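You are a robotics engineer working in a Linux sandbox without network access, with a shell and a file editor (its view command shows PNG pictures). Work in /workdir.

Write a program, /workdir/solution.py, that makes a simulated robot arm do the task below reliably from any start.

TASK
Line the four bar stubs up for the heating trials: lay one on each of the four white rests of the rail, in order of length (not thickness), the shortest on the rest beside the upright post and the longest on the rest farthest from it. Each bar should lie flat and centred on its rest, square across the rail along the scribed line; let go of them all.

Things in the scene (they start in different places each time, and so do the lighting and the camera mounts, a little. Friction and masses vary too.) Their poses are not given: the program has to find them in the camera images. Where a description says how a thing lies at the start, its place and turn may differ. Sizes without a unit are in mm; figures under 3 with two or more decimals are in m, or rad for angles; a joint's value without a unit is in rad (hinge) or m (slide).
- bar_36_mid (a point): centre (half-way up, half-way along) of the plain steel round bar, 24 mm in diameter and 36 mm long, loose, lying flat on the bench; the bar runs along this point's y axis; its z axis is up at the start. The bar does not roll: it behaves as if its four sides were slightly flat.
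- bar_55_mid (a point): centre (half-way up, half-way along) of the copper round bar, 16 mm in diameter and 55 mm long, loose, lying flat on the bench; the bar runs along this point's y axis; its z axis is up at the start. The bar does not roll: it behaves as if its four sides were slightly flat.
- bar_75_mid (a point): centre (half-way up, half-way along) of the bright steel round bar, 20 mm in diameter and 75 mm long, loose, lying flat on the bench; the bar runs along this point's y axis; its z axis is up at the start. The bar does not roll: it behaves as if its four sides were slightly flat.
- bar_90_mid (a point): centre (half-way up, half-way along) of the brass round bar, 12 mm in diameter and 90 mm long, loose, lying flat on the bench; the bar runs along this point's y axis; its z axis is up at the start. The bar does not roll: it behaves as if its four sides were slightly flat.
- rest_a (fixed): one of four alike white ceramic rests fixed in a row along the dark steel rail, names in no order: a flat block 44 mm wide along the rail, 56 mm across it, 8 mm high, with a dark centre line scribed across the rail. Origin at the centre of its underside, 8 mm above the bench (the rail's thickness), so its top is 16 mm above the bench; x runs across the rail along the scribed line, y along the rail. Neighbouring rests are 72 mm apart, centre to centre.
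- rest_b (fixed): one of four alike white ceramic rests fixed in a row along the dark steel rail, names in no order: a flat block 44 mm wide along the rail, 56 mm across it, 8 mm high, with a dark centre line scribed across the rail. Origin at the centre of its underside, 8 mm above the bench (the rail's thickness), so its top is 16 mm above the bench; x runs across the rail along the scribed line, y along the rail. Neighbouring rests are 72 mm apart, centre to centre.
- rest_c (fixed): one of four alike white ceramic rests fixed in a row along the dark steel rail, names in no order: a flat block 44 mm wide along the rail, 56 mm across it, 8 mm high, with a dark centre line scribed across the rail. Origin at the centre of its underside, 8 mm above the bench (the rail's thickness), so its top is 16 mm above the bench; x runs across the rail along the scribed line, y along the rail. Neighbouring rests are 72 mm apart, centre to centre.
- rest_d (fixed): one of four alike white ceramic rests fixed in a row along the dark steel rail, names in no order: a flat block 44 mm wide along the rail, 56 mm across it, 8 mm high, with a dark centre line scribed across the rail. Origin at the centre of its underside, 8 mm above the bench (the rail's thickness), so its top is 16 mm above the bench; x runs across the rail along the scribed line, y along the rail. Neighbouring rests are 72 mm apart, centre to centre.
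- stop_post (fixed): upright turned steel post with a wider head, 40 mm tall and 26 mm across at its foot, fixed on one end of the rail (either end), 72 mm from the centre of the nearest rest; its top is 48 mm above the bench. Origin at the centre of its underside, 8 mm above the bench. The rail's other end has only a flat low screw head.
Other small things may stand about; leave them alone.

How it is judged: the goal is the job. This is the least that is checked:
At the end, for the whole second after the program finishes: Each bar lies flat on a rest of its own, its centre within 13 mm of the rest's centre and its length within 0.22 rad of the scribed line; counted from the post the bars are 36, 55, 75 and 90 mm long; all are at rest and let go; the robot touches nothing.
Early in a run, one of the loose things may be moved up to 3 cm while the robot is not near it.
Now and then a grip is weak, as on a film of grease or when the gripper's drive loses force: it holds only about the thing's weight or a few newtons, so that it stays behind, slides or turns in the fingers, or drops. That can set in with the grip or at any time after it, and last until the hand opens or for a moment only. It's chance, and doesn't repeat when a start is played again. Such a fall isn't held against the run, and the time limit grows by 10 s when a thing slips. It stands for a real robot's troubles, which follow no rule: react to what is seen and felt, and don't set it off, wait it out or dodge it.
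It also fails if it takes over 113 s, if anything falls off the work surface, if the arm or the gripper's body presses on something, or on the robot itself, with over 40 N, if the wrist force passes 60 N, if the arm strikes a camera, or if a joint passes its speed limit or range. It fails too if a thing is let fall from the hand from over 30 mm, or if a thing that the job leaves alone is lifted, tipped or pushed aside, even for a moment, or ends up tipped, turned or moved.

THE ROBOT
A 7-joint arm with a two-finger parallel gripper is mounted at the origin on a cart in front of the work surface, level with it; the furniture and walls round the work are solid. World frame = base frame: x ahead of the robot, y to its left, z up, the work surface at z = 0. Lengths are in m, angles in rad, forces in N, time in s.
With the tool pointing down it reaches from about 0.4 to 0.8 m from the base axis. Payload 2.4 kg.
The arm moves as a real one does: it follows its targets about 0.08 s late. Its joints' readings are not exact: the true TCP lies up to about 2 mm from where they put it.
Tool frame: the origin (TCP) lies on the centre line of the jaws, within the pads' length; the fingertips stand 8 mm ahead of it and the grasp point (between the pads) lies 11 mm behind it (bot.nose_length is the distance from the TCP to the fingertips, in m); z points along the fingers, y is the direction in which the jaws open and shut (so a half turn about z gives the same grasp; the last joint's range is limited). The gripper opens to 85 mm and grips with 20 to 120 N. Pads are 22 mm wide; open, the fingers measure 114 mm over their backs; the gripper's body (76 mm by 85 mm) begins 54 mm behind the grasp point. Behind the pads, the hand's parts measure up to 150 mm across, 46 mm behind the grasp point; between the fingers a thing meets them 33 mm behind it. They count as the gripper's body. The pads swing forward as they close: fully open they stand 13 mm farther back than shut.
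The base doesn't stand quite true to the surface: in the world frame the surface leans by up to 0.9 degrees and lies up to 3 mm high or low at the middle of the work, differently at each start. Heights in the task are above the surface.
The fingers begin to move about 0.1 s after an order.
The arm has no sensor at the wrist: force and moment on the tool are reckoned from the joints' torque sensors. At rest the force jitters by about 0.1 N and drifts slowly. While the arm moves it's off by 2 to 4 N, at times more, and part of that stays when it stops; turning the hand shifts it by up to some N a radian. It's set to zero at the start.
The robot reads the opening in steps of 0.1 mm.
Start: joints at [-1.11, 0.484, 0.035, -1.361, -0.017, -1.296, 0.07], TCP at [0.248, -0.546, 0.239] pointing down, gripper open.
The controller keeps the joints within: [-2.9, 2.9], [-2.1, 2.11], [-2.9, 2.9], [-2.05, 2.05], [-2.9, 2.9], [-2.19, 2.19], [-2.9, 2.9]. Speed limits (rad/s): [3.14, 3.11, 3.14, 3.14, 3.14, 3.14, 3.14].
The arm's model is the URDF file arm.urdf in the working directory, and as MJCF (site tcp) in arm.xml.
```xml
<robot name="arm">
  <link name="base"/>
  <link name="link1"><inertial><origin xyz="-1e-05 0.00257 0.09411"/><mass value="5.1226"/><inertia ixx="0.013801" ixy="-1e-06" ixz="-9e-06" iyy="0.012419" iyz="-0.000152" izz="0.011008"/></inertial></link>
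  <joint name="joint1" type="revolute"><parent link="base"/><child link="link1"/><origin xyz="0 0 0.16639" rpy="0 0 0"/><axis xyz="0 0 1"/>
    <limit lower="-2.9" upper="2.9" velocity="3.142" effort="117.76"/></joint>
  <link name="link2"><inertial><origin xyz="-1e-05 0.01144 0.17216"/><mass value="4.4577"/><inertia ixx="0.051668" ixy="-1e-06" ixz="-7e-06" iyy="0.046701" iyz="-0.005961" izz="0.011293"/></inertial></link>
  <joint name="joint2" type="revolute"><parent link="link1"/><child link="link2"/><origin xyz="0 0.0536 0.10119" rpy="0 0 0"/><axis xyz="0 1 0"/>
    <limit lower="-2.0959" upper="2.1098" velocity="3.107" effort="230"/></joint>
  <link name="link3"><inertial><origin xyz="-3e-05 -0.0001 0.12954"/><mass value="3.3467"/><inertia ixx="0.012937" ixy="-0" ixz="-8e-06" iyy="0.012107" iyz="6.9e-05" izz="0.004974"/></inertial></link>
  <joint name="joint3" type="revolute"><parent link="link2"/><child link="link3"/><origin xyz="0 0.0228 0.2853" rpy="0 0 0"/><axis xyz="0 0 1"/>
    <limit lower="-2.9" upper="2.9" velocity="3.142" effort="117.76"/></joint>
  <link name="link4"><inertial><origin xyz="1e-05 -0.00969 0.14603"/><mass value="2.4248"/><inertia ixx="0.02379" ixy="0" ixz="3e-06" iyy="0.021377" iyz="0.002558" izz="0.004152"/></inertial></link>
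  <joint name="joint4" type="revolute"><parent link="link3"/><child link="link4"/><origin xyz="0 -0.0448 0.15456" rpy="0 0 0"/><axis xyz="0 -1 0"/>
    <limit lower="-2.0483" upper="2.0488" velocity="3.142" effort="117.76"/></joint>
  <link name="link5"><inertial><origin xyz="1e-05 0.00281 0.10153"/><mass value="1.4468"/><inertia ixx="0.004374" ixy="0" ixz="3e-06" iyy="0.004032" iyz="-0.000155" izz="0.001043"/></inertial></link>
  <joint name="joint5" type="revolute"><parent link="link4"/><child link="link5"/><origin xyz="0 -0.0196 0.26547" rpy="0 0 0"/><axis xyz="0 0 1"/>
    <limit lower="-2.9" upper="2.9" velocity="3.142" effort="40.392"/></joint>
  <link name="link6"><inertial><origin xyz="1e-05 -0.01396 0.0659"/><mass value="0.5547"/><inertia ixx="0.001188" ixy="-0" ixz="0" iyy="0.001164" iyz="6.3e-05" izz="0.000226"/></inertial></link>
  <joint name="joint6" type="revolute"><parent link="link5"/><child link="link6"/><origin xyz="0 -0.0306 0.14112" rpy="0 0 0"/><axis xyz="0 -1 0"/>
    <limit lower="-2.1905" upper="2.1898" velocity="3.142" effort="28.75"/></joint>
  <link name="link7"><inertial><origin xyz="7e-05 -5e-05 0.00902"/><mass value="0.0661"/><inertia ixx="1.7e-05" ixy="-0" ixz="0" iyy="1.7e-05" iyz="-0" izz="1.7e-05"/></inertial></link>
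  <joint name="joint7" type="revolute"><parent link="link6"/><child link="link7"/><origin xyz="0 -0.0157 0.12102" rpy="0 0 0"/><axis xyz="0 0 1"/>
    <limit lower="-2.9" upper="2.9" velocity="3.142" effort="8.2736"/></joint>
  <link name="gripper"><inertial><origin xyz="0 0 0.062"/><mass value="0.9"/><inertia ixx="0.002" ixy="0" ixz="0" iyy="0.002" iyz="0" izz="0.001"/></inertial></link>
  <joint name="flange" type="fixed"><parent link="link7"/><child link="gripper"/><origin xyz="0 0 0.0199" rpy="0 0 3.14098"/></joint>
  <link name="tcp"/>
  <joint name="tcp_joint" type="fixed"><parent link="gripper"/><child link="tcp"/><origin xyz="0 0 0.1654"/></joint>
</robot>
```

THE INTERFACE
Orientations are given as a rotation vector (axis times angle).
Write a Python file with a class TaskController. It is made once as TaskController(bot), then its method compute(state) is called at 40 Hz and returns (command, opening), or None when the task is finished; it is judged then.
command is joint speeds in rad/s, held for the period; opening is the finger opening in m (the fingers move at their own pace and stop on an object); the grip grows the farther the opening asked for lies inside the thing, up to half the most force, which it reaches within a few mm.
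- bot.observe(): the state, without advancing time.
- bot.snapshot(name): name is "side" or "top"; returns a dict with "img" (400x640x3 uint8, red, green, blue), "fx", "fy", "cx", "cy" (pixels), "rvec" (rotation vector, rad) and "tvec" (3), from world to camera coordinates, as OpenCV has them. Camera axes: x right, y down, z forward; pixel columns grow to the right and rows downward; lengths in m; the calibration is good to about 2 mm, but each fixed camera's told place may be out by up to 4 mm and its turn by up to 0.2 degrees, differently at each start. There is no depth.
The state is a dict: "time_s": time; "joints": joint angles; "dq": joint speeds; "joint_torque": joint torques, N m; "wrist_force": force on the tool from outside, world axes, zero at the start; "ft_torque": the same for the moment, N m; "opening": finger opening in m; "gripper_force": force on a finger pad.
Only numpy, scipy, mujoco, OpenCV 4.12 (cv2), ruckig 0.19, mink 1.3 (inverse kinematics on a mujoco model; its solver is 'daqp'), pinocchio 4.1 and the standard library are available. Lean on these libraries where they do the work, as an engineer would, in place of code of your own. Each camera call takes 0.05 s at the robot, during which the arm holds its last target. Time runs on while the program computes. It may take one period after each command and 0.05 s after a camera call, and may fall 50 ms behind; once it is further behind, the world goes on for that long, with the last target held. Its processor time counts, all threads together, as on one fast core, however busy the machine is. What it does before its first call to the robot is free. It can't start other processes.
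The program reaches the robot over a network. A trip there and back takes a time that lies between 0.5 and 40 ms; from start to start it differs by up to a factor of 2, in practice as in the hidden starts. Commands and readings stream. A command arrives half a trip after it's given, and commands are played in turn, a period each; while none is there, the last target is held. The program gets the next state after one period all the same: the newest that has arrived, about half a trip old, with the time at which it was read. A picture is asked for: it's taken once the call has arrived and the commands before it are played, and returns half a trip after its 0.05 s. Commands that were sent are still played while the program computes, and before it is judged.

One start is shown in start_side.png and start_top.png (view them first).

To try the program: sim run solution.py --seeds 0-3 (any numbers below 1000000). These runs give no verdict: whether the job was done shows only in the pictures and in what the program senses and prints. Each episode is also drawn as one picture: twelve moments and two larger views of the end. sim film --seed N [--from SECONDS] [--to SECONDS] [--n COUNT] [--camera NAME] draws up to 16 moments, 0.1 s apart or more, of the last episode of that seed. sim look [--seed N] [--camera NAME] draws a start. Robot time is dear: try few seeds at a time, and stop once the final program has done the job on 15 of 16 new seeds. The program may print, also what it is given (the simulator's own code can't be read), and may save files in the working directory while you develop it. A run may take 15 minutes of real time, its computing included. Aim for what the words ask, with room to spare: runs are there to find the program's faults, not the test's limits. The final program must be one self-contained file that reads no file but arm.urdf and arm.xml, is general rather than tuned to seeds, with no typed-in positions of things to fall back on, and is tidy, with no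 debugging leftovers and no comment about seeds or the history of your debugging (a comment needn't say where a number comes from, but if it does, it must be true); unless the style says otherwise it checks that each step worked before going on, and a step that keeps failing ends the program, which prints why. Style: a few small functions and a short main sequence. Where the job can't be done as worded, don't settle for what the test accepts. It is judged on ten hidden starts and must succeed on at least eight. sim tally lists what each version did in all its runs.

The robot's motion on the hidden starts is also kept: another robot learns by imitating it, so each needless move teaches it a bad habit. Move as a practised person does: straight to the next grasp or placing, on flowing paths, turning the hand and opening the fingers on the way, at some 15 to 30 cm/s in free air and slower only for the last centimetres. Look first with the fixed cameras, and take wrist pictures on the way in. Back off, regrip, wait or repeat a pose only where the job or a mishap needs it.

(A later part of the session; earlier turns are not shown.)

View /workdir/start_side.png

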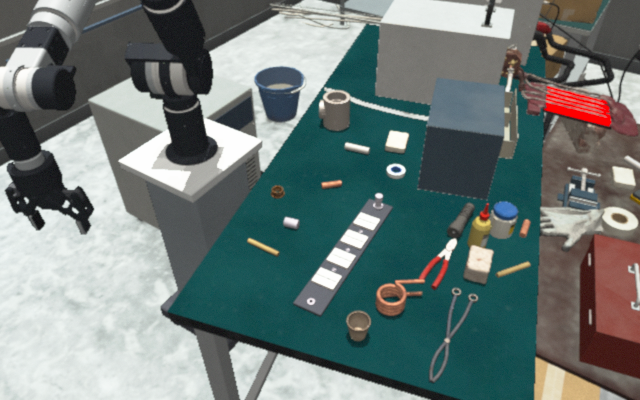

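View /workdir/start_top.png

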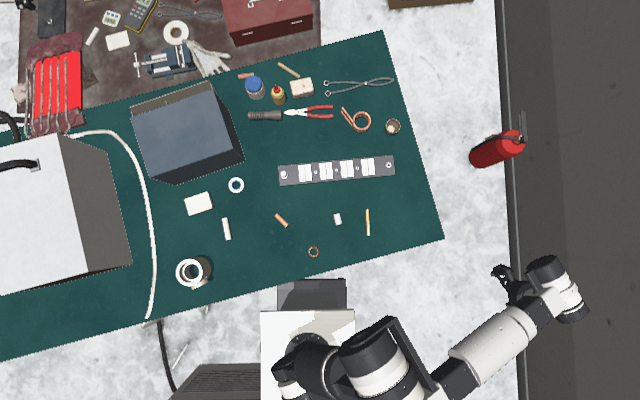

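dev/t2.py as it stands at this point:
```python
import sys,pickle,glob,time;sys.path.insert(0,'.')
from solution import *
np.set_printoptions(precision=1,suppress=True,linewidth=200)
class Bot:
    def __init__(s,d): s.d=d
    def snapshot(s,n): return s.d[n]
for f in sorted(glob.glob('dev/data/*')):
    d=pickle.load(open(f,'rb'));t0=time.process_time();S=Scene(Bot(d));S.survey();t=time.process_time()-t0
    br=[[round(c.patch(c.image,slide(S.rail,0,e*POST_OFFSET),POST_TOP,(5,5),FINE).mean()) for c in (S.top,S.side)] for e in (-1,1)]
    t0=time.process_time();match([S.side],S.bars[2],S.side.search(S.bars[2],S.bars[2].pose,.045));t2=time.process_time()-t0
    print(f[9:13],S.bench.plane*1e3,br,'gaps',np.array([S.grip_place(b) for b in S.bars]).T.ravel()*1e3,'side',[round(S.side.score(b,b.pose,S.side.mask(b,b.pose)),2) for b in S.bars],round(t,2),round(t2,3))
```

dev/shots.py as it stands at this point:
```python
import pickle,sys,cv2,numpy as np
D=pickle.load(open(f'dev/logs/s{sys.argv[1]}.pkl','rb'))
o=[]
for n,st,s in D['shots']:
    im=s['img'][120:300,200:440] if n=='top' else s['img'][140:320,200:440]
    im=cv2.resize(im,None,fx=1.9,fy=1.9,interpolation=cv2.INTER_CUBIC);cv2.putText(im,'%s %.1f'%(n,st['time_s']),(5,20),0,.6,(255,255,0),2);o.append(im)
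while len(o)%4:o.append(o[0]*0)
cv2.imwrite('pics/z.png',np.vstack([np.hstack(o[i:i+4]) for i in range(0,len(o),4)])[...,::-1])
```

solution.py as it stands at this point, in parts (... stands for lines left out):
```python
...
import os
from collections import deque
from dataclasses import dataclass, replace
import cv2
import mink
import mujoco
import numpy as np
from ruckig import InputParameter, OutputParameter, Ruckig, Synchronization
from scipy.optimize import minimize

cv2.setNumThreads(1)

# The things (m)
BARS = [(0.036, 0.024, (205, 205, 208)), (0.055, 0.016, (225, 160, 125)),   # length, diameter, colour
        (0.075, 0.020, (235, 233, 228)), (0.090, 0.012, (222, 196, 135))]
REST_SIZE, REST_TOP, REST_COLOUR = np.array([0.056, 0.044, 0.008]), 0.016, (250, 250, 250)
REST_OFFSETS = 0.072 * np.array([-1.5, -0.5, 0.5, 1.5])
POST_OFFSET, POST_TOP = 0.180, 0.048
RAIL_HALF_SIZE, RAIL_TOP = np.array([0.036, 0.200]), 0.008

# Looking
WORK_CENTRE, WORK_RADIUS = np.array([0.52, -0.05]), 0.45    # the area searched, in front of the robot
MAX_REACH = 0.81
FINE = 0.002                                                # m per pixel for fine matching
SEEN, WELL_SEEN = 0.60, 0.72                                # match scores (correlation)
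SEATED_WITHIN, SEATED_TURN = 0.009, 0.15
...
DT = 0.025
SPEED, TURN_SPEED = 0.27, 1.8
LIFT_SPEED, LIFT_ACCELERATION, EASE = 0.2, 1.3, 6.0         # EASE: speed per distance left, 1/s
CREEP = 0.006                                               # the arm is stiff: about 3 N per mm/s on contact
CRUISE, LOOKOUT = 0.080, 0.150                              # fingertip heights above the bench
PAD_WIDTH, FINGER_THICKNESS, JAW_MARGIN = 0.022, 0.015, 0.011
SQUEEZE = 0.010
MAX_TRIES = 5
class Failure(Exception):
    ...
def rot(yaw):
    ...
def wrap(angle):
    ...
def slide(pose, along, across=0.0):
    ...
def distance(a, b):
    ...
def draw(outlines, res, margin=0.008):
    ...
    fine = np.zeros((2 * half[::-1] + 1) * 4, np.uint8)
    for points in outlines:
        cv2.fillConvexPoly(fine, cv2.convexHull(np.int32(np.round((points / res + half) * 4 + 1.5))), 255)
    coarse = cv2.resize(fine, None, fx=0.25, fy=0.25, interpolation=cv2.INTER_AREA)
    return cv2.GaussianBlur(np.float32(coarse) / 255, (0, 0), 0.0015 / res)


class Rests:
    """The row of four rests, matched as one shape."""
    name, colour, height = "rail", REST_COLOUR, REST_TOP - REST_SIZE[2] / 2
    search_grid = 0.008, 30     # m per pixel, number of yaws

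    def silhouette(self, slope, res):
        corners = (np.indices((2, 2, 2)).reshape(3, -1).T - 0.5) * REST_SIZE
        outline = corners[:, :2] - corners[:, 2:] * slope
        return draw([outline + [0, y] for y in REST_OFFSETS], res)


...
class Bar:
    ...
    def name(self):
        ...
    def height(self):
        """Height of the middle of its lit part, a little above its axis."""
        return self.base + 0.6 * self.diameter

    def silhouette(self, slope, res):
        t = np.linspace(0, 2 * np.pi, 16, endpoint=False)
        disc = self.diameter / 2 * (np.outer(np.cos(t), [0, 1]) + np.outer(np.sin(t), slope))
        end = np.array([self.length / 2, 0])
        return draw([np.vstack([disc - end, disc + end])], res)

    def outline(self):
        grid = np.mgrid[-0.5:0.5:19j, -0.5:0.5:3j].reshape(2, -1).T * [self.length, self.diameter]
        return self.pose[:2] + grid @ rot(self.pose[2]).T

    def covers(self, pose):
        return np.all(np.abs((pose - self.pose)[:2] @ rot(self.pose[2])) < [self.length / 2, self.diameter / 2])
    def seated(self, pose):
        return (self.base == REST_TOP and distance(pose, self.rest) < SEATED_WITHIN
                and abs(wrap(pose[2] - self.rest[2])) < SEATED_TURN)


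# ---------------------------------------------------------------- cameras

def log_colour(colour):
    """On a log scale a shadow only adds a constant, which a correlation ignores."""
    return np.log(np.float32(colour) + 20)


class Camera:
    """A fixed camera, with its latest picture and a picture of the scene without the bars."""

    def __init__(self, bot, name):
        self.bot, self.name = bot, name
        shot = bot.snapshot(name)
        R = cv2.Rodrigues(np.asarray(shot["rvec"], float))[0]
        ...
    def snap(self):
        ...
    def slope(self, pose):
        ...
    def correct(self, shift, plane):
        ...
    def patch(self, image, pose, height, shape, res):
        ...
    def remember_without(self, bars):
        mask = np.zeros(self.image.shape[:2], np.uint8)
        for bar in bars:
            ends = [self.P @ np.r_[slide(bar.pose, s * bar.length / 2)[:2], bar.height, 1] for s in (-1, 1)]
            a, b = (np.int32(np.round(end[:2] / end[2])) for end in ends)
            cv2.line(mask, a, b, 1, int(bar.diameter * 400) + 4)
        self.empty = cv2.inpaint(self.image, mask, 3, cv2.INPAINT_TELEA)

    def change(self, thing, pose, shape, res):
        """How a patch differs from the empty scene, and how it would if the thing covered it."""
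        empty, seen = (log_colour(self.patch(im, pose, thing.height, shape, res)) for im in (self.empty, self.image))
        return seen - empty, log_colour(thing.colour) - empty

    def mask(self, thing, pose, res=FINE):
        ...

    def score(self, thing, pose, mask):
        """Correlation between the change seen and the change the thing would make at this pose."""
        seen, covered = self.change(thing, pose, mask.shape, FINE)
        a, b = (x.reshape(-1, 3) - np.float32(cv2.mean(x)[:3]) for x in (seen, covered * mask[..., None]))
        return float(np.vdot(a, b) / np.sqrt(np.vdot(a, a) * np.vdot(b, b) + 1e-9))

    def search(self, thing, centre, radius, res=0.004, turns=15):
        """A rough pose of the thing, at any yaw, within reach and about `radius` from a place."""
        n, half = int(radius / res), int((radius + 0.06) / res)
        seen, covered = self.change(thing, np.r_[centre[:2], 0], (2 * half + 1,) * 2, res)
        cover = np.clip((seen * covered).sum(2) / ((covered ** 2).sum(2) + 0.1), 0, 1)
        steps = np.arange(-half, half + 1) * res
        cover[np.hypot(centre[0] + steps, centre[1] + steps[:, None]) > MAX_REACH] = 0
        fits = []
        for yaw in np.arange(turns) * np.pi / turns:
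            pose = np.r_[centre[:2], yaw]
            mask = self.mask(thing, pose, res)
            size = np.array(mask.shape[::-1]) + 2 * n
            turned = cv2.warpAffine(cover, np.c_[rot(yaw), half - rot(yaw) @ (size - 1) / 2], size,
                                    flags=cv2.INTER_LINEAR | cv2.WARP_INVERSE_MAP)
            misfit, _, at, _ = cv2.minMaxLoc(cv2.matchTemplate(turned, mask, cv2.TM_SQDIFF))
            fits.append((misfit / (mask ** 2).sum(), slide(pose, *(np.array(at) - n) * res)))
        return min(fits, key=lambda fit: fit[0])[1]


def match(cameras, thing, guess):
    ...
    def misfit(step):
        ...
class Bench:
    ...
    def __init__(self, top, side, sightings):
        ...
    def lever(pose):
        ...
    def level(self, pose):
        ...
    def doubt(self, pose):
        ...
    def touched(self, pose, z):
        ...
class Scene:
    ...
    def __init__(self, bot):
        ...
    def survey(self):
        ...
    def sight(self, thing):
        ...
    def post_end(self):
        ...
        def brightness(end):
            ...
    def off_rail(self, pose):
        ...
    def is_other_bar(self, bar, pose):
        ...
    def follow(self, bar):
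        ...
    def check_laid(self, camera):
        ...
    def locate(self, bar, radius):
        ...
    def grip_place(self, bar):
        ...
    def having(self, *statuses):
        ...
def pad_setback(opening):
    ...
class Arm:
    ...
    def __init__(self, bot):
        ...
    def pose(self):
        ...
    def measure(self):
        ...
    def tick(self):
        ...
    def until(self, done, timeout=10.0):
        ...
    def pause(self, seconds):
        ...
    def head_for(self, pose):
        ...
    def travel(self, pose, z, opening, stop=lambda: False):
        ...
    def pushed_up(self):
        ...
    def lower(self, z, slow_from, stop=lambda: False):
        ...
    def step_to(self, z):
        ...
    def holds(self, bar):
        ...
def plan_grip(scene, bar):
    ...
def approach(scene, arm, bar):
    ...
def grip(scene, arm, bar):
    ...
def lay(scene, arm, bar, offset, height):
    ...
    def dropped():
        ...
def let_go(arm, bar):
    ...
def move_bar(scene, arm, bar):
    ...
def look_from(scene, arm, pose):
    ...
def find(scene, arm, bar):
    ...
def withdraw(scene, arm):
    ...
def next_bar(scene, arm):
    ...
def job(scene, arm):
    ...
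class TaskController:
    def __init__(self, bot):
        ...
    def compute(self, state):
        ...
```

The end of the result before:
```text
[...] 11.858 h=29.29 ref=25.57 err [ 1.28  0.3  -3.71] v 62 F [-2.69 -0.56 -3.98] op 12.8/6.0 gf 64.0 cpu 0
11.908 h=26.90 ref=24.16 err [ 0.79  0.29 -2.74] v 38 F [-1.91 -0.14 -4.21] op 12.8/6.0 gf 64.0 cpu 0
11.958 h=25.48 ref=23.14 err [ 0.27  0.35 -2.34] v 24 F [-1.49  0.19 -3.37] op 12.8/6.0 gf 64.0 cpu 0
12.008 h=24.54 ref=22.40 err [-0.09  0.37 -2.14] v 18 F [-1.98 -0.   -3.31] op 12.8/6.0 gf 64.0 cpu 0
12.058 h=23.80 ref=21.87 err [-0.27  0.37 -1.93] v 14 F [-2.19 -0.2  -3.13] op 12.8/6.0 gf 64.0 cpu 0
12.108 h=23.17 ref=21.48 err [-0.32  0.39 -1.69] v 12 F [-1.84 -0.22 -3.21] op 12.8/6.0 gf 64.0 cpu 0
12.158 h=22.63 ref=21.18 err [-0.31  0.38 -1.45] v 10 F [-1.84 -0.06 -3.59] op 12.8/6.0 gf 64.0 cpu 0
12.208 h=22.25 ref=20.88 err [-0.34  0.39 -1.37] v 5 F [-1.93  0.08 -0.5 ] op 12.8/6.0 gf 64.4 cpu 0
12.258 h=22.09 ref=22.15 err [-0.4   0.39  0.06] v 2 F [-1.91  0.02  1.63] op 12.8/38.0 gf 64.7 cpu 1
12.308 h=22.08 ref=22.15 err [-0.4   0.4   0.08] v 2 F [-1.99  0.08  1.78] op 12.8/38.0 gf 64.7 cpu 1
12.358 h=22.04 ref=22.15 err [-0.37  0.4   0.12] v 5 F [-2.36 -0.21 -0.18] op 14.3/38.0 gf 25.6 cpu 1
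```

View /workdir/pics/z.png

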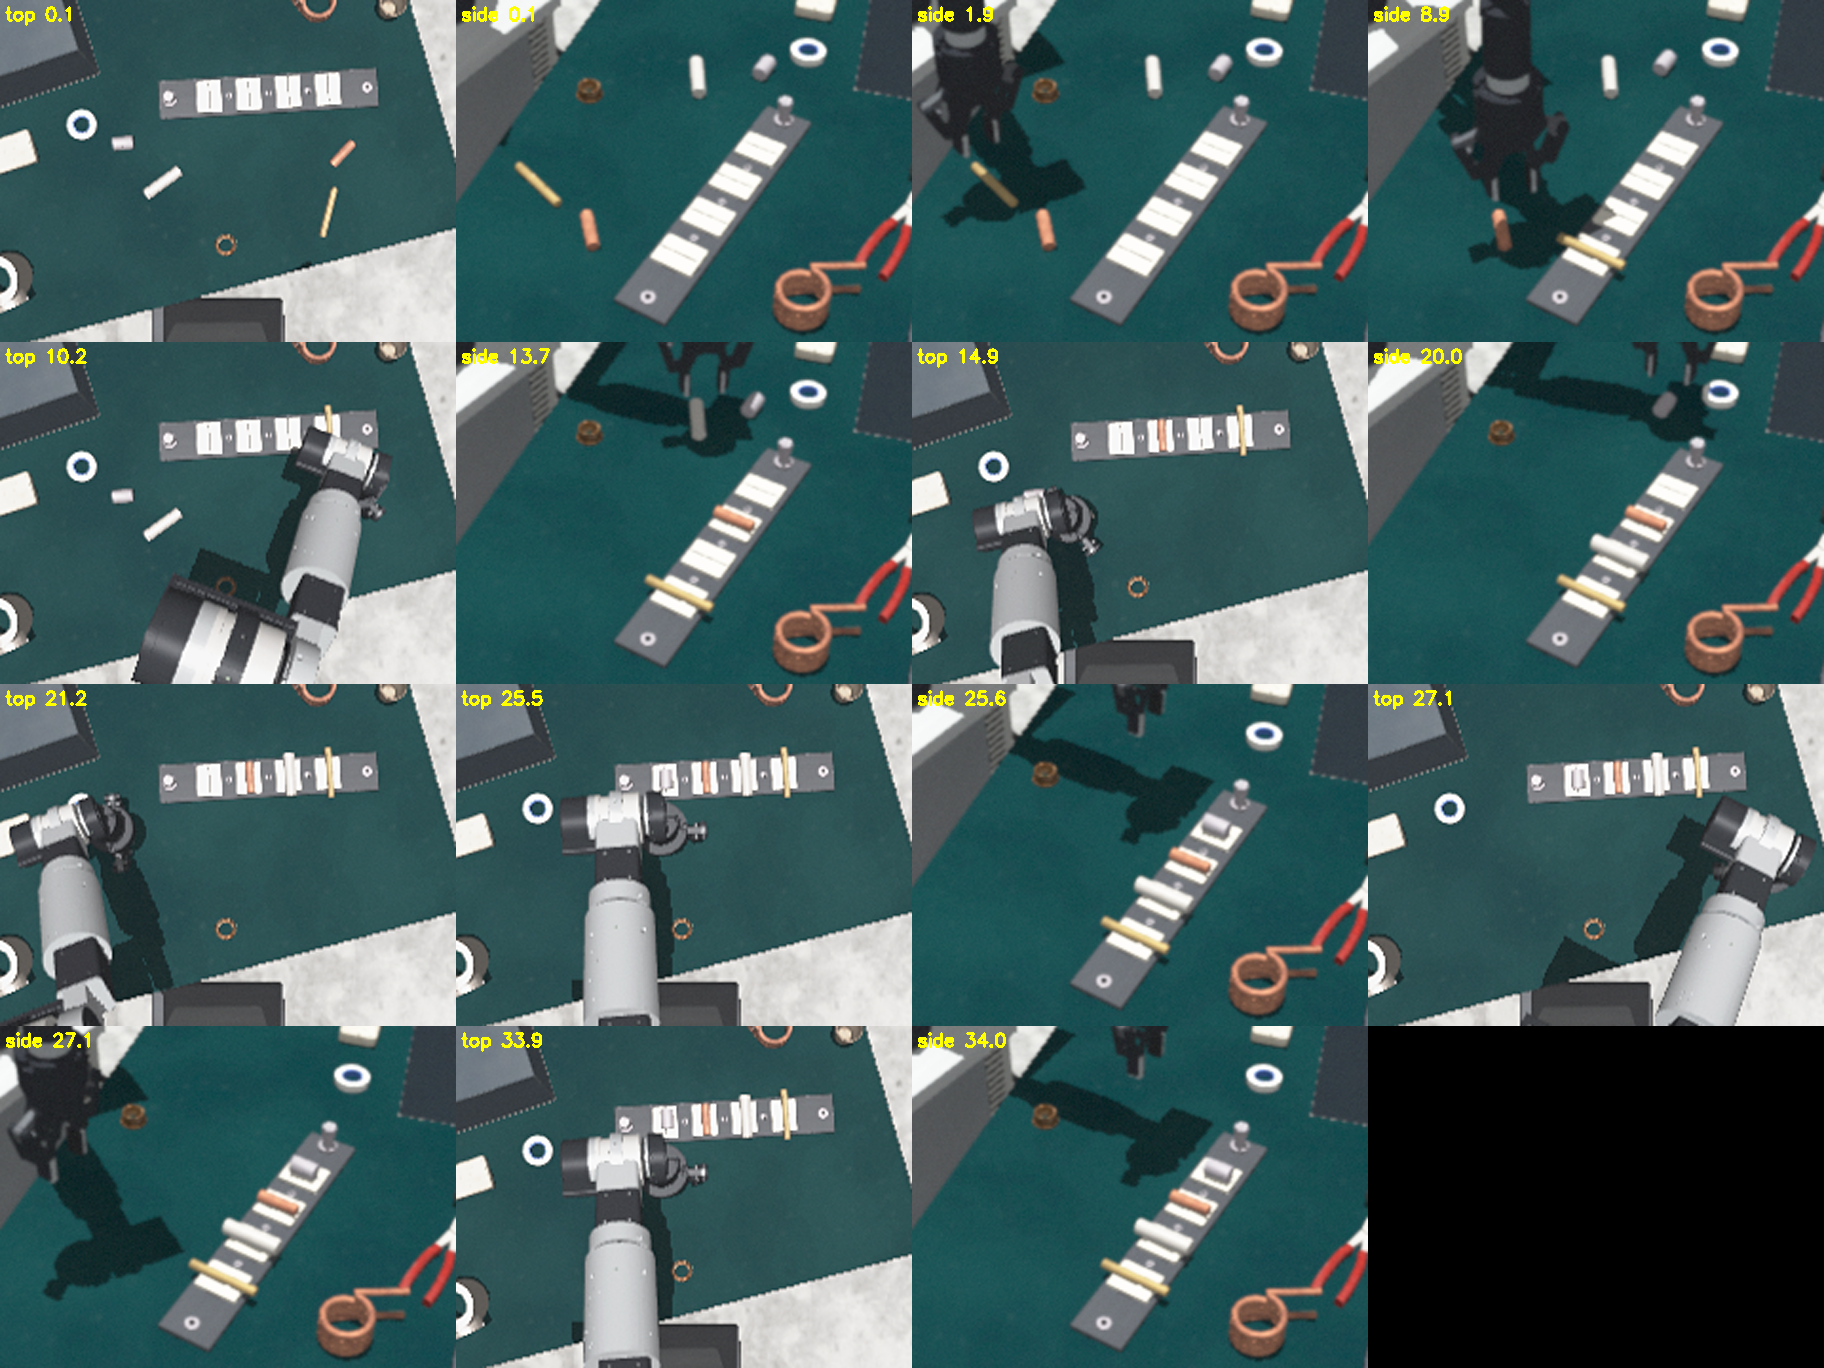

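```bash
cd /workdir; cat > dev/replay.py <<'E'
import sys,pickle,glob,time;sys.path.insert(0,'.')
from solution import *
np.set_printoptions(precision=1,suppress=True,linewidth=220)
class Bot:
    def __init__(s,d): s.d=d
    def snapshot(s,n): return s.d[n]
def load(k):
    D=pickle.load(open(f'dev/logs/s{k}.pkl','rb'));sh=D['shots']
    S=Scene(Bot({n:s for n,_,s in sh[:2]}));S.survey();return S,sh,D
E
cat > dev/t4.py <<'E'
from replay import *
rows=[]
for k in sys.argv[1:]:
    S,sh,D=load(k);row=[]
    for c in S.top,S.side:
        c.image=[s for n,_,s in sh if n==c.name][-1]['img']
        for b in S.bars:
            b.base=REST_TOP;p,sc=match([c],b,b.rest)
            im=c.patch(c.image,b.rest,b.base+b.diameter/2,(180,220),.0005).copy()
            for pose,col in((b.rest,(0,255,0)),(p,(255,0,0))):
                q=((pose[:2]+np.array([[1,1],[1,-1],[-1,-1],[-1,1]])*[b.length/2,b.diameter/2]@rot(pose[2]).T-b.rest[:2])@rot(b.rest[2]))/.0005+[110,90]
                for x in q: cv2.circle(im,np.int32(x),2,col,-1)
            e=(p-b.rest)[:2]@rot(b.rest[2])*1e3
            cv2.putText(im,'%.2f %.1f %.1f %.2f'%(sc,*e,wrap(p[2]-b.rest[2])),(3,14),0,.5,(255,255,0),1);row.append(im)
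    rows.append(np.hstack(row))
cv2.imwrite('pics/z.png',np.vstack(rows)[...,::-1])
E
python dev/t4.py 0 1 2 3 4
```

View /workdir/pics/z.png

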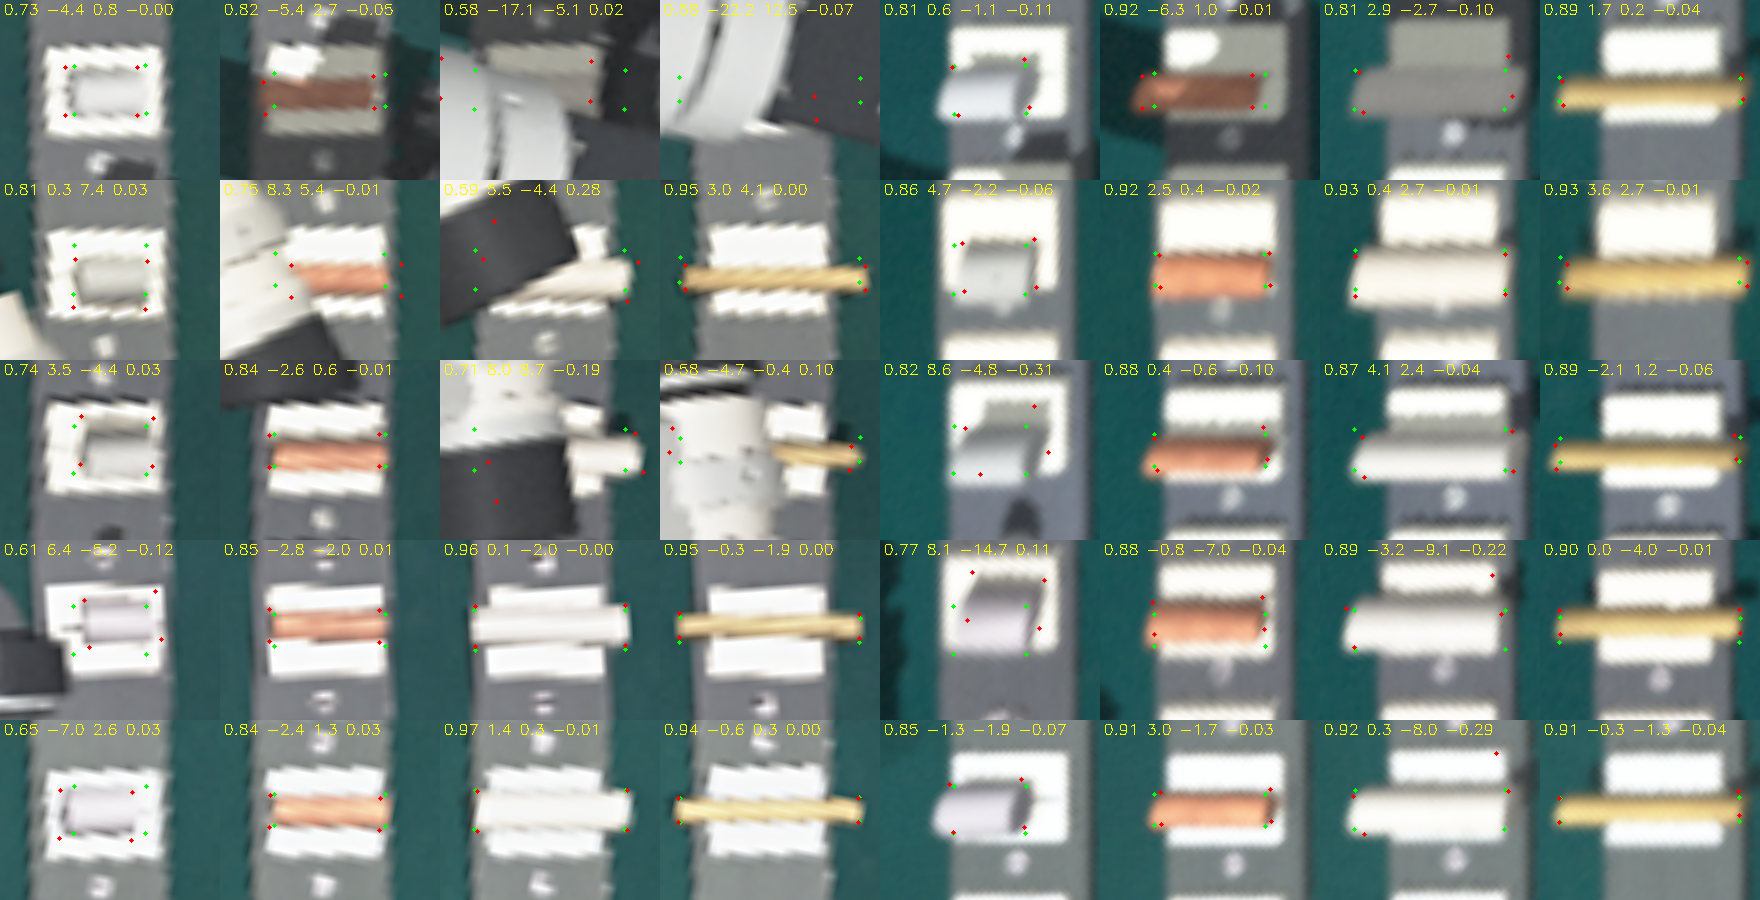

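```bash
cd /workdir; cp solution.py dev/v2.py; python - <<'E'
s=open('solution.py').read()
def rep(a,b):
    global s
    assert s.count(a)==1,(a,s.count(a)); s=s.replace(a,b)
def between(a,b,new):
    global s
    i=s.index(a);j=s.index(b,i);s=s[:i]+new+s[j:]
between("def draw(","class Rests",'''def draw(faces, res, margin=0.008):
    """Paint convex (points, brightness) faces at `res` m per pixel; the channels are cover and brightness."""
    half = np.ceil((np.abs(np.vstack([points for points, _ in faces])).max(0) + margin) / res).astype(int)
    fine = np.zeros((*(2 * half[::-1] + 1) * 4, 2), np.uint8)
    for points, brightness in faces:
        corners = cv2.convexHull(np.int32(np.round((points / res + half) * 4 + 1.5)))
        cv2.fillConvexPoly(fine, corners, (255, 255 * brightness))
    coarse = cv2.resize(fine, None, fx=0.25, fy=0.25, interpolation=cv2.INTER_AREA)
    return cv2.GaussianBlur(np.float32(coarse) / 255, (0, 0), 0.0015 / res)


''')
rep("draw([outline + [0, y] for y in REST_OFFSETS], res)","draw([(outline + [0, y], 1) for y in REST_OFFSETS], res)")
between('''        """Height of the middle of its lit''',"    def outline(",'''        return self.base + self.diameter / 2

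    def silhouette(self, slope, res):
        """The bar as seen along a ray of this slope, lit from above."""
        t = np.linspace(0, 2 * np.pi, 17)
        rim = self.diameter / 2 * (np.outer(np.cos(t), [0, 1]) - np.outer(np.sin(t), slope))
        ends = np.array([rim - [self.length / 2, 0], rim + [self.length / 2, 0]])
        faces = [(ends.reshape(-1, 2), 0.55)]
        for i, normal in enumerate(t[:-1] + t[1] / 2):
            if np.sin(normal) + slope[1] * np.cos(normal) > 0:
                faces.append((ends[:, i:i + 2].reshape(-1, 2), 0.55 + 0.45 * np.sin(normal)))
        return draw(faces, res)

''')
rep("(205, 205, 208)","(232, 232, 234)");rep("(225, 160, 125)","(242, 182, 148)");rep("(235, 233, 228)","(252, 251, 247)");rep("(222, 196, 135)","(240, 216, 155)")
between("    def change(","    def search(",'''    def patches(self, thing, pose, shape, res):
        """The empty scene and the latest picture around a pose, at the thing's height."""
        return (self.patch(image, pose, thing.height, shape, res) for image in (self.empty, self.image))

    def mask(self, thing, pose, res=FINE):
        return thing.silhouette(self.slope(pose) @ rot(pose[2]), res)

    def score(self, thing, pose, mask):
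        """Correlation between the change seen and the change the thing would make at this pose."""
        empty, seen = self.patches(thing, pose, mask.shape[:2], FINE)
        expected = empty * (1 - mask[..., :1]) + np.float32(thing.colour) * mask[..., 1:]
        a, b = (change(empty, image) for image in (seen, expected))
        a, b = (x - np.float32(cv2.mean(x)[:3]) for x in (a, b))
        return float(np.vdot(a, b) / np.sqrt(np.vdot(a, a) * np.vdot(b, b) + 1e-9))

''')
rep('''        seen, covered = self.change(thing, np.r_[centre[:2], 0], (2 * half + 1,) * 2, res)
''','''        empty, image = self.patches(thing, np.r_[centre[:2], 0], (2 * half + 1,) * 2, res)
        seen, covered = change(empty, image), change(empty, 0.85 * np.array(thing.colour))
''')
rep("mask = self.mask(thing, pose, res)","mask = self.mask(thing, pose, res)[..., 0]")
between("def log_colour","class Camera",'''def change(before, after):
    """Change of colour on a log scale, where a shadow only adds a constant."""
    return np.log((np.float32(after) + 20) / (np.float32(before) + 20))


''')
open('solution.py','w').write(s)
E
python dev/t4.py 0 1 2 3 4; OMP_NUM_THREADS=1 python dev/t2.py | sed 's/gaps.*side/side/'
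```

View /workdir/pics/z.png

```text
s000 [-2.2 11.7  1.9] [[240, 230], [66, 58]] side [0.97, 0.98, 0.98, 0.99] 0.68 0.039
s001 [-4.6 -2.  -0.9] [[230, 218], [178, 56]] side [0.98, 0.98, 0.96, 0.98] 0.66 0.038
s002 [ 6.9 12.5 -0.1] [[146, 118], [229, 229]] side [0.98, 0.93, 0.98, 0.93] 0.64 0.039
s003 [14.7 -4.4 -1. ] [[158, 119], [242, 220]] side [0.98, 0.99, 0.98, 0.98] 0.64 0.044
s004 [-1.   6.3  0.3] [[245, 234], [199, 73]] side [0.97, 0.98, 0.97, 0.96] 0.7 0.047
s005 [ 1.8 15.1  0.9] [[249, 233], [186, 67]] side [0.98, 0.96, 0.99, 0.96] 0.66 0.044
s006 [-4.9 -1.5  1.3] [[161, 118], [248, 239]] side [0.98, 0.96, 0.97, 0.98] 0.68 0.047
s007 [ 6.3 10.   1.5] [[244, 226], [163, 71]] side [0.97, 0.95, 0.98, 0.96] 0.73 0.038
s008 [ 2.2 -0.6 -0.7] [[172, 119], [249, 230]] side [0.96, 0.96, 0.98, 0.99] 0.67 0.045
s009 [-0.4  1.8  1. ] [[247, 230], [184, 81]] side [0.97, 0.98, 0.96, 0.97] 0.74 0.042
s010 [-5.1 12.6  2.3] [[160, 126], [223, 195]] side [0.98, 0.98, 0.99, 0.97] 0.71 0.038
s011 [ 7.3 -0.2 -0.8] [[149, 121], [238, 230]] side [0.96, 0.96, 0.98, 0.97] 0.72 0.035
s012 [11.8 -4.2  0.2] [[180, 115], [250, 236]] side [0.94, 0.97, 0.98, 0.96] 0.77 0.039
s013 [-5.2  4.8  2.1] [[172, 122], [242, 219]] side [0.98, 0.97, 0.97, 0.97] 0.78 0.047
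s014 [ 8.2 -8.  -1.7] [[135, 111], [233, 222]] side [0.98, 0.96, 0.99, 0.97] 0.74 0.043
s015 [ 2.4  8.3 -0.2] [[248, 246], [197, 62]] side [0.97, 0.97, 0.97, 0.96] 0.7 0.042
s016 [ 4.5 -7.8 -0.1] [[248, 242], [194, 62]] side [0.97, 0.97, 0.99, 0.99] 0.66 0.037
s017 [ 6.8  9.9 -0.8] [[233, 218], [160, 54]] side [0.98, 0.95, 0.99, 0.97] 0.74 0.038
s018 [4.4 8.3 1.5] [[234, 232], [153, 61]] side [0.99, 0.97, 0.97, 0.96] 0.74 0.038
s019 [ 6.4  6.4 -0.9] [[177, 115], [232, 223]] side [0.98, 0.99, 0.99, 0.95] 0.74 0.042
```

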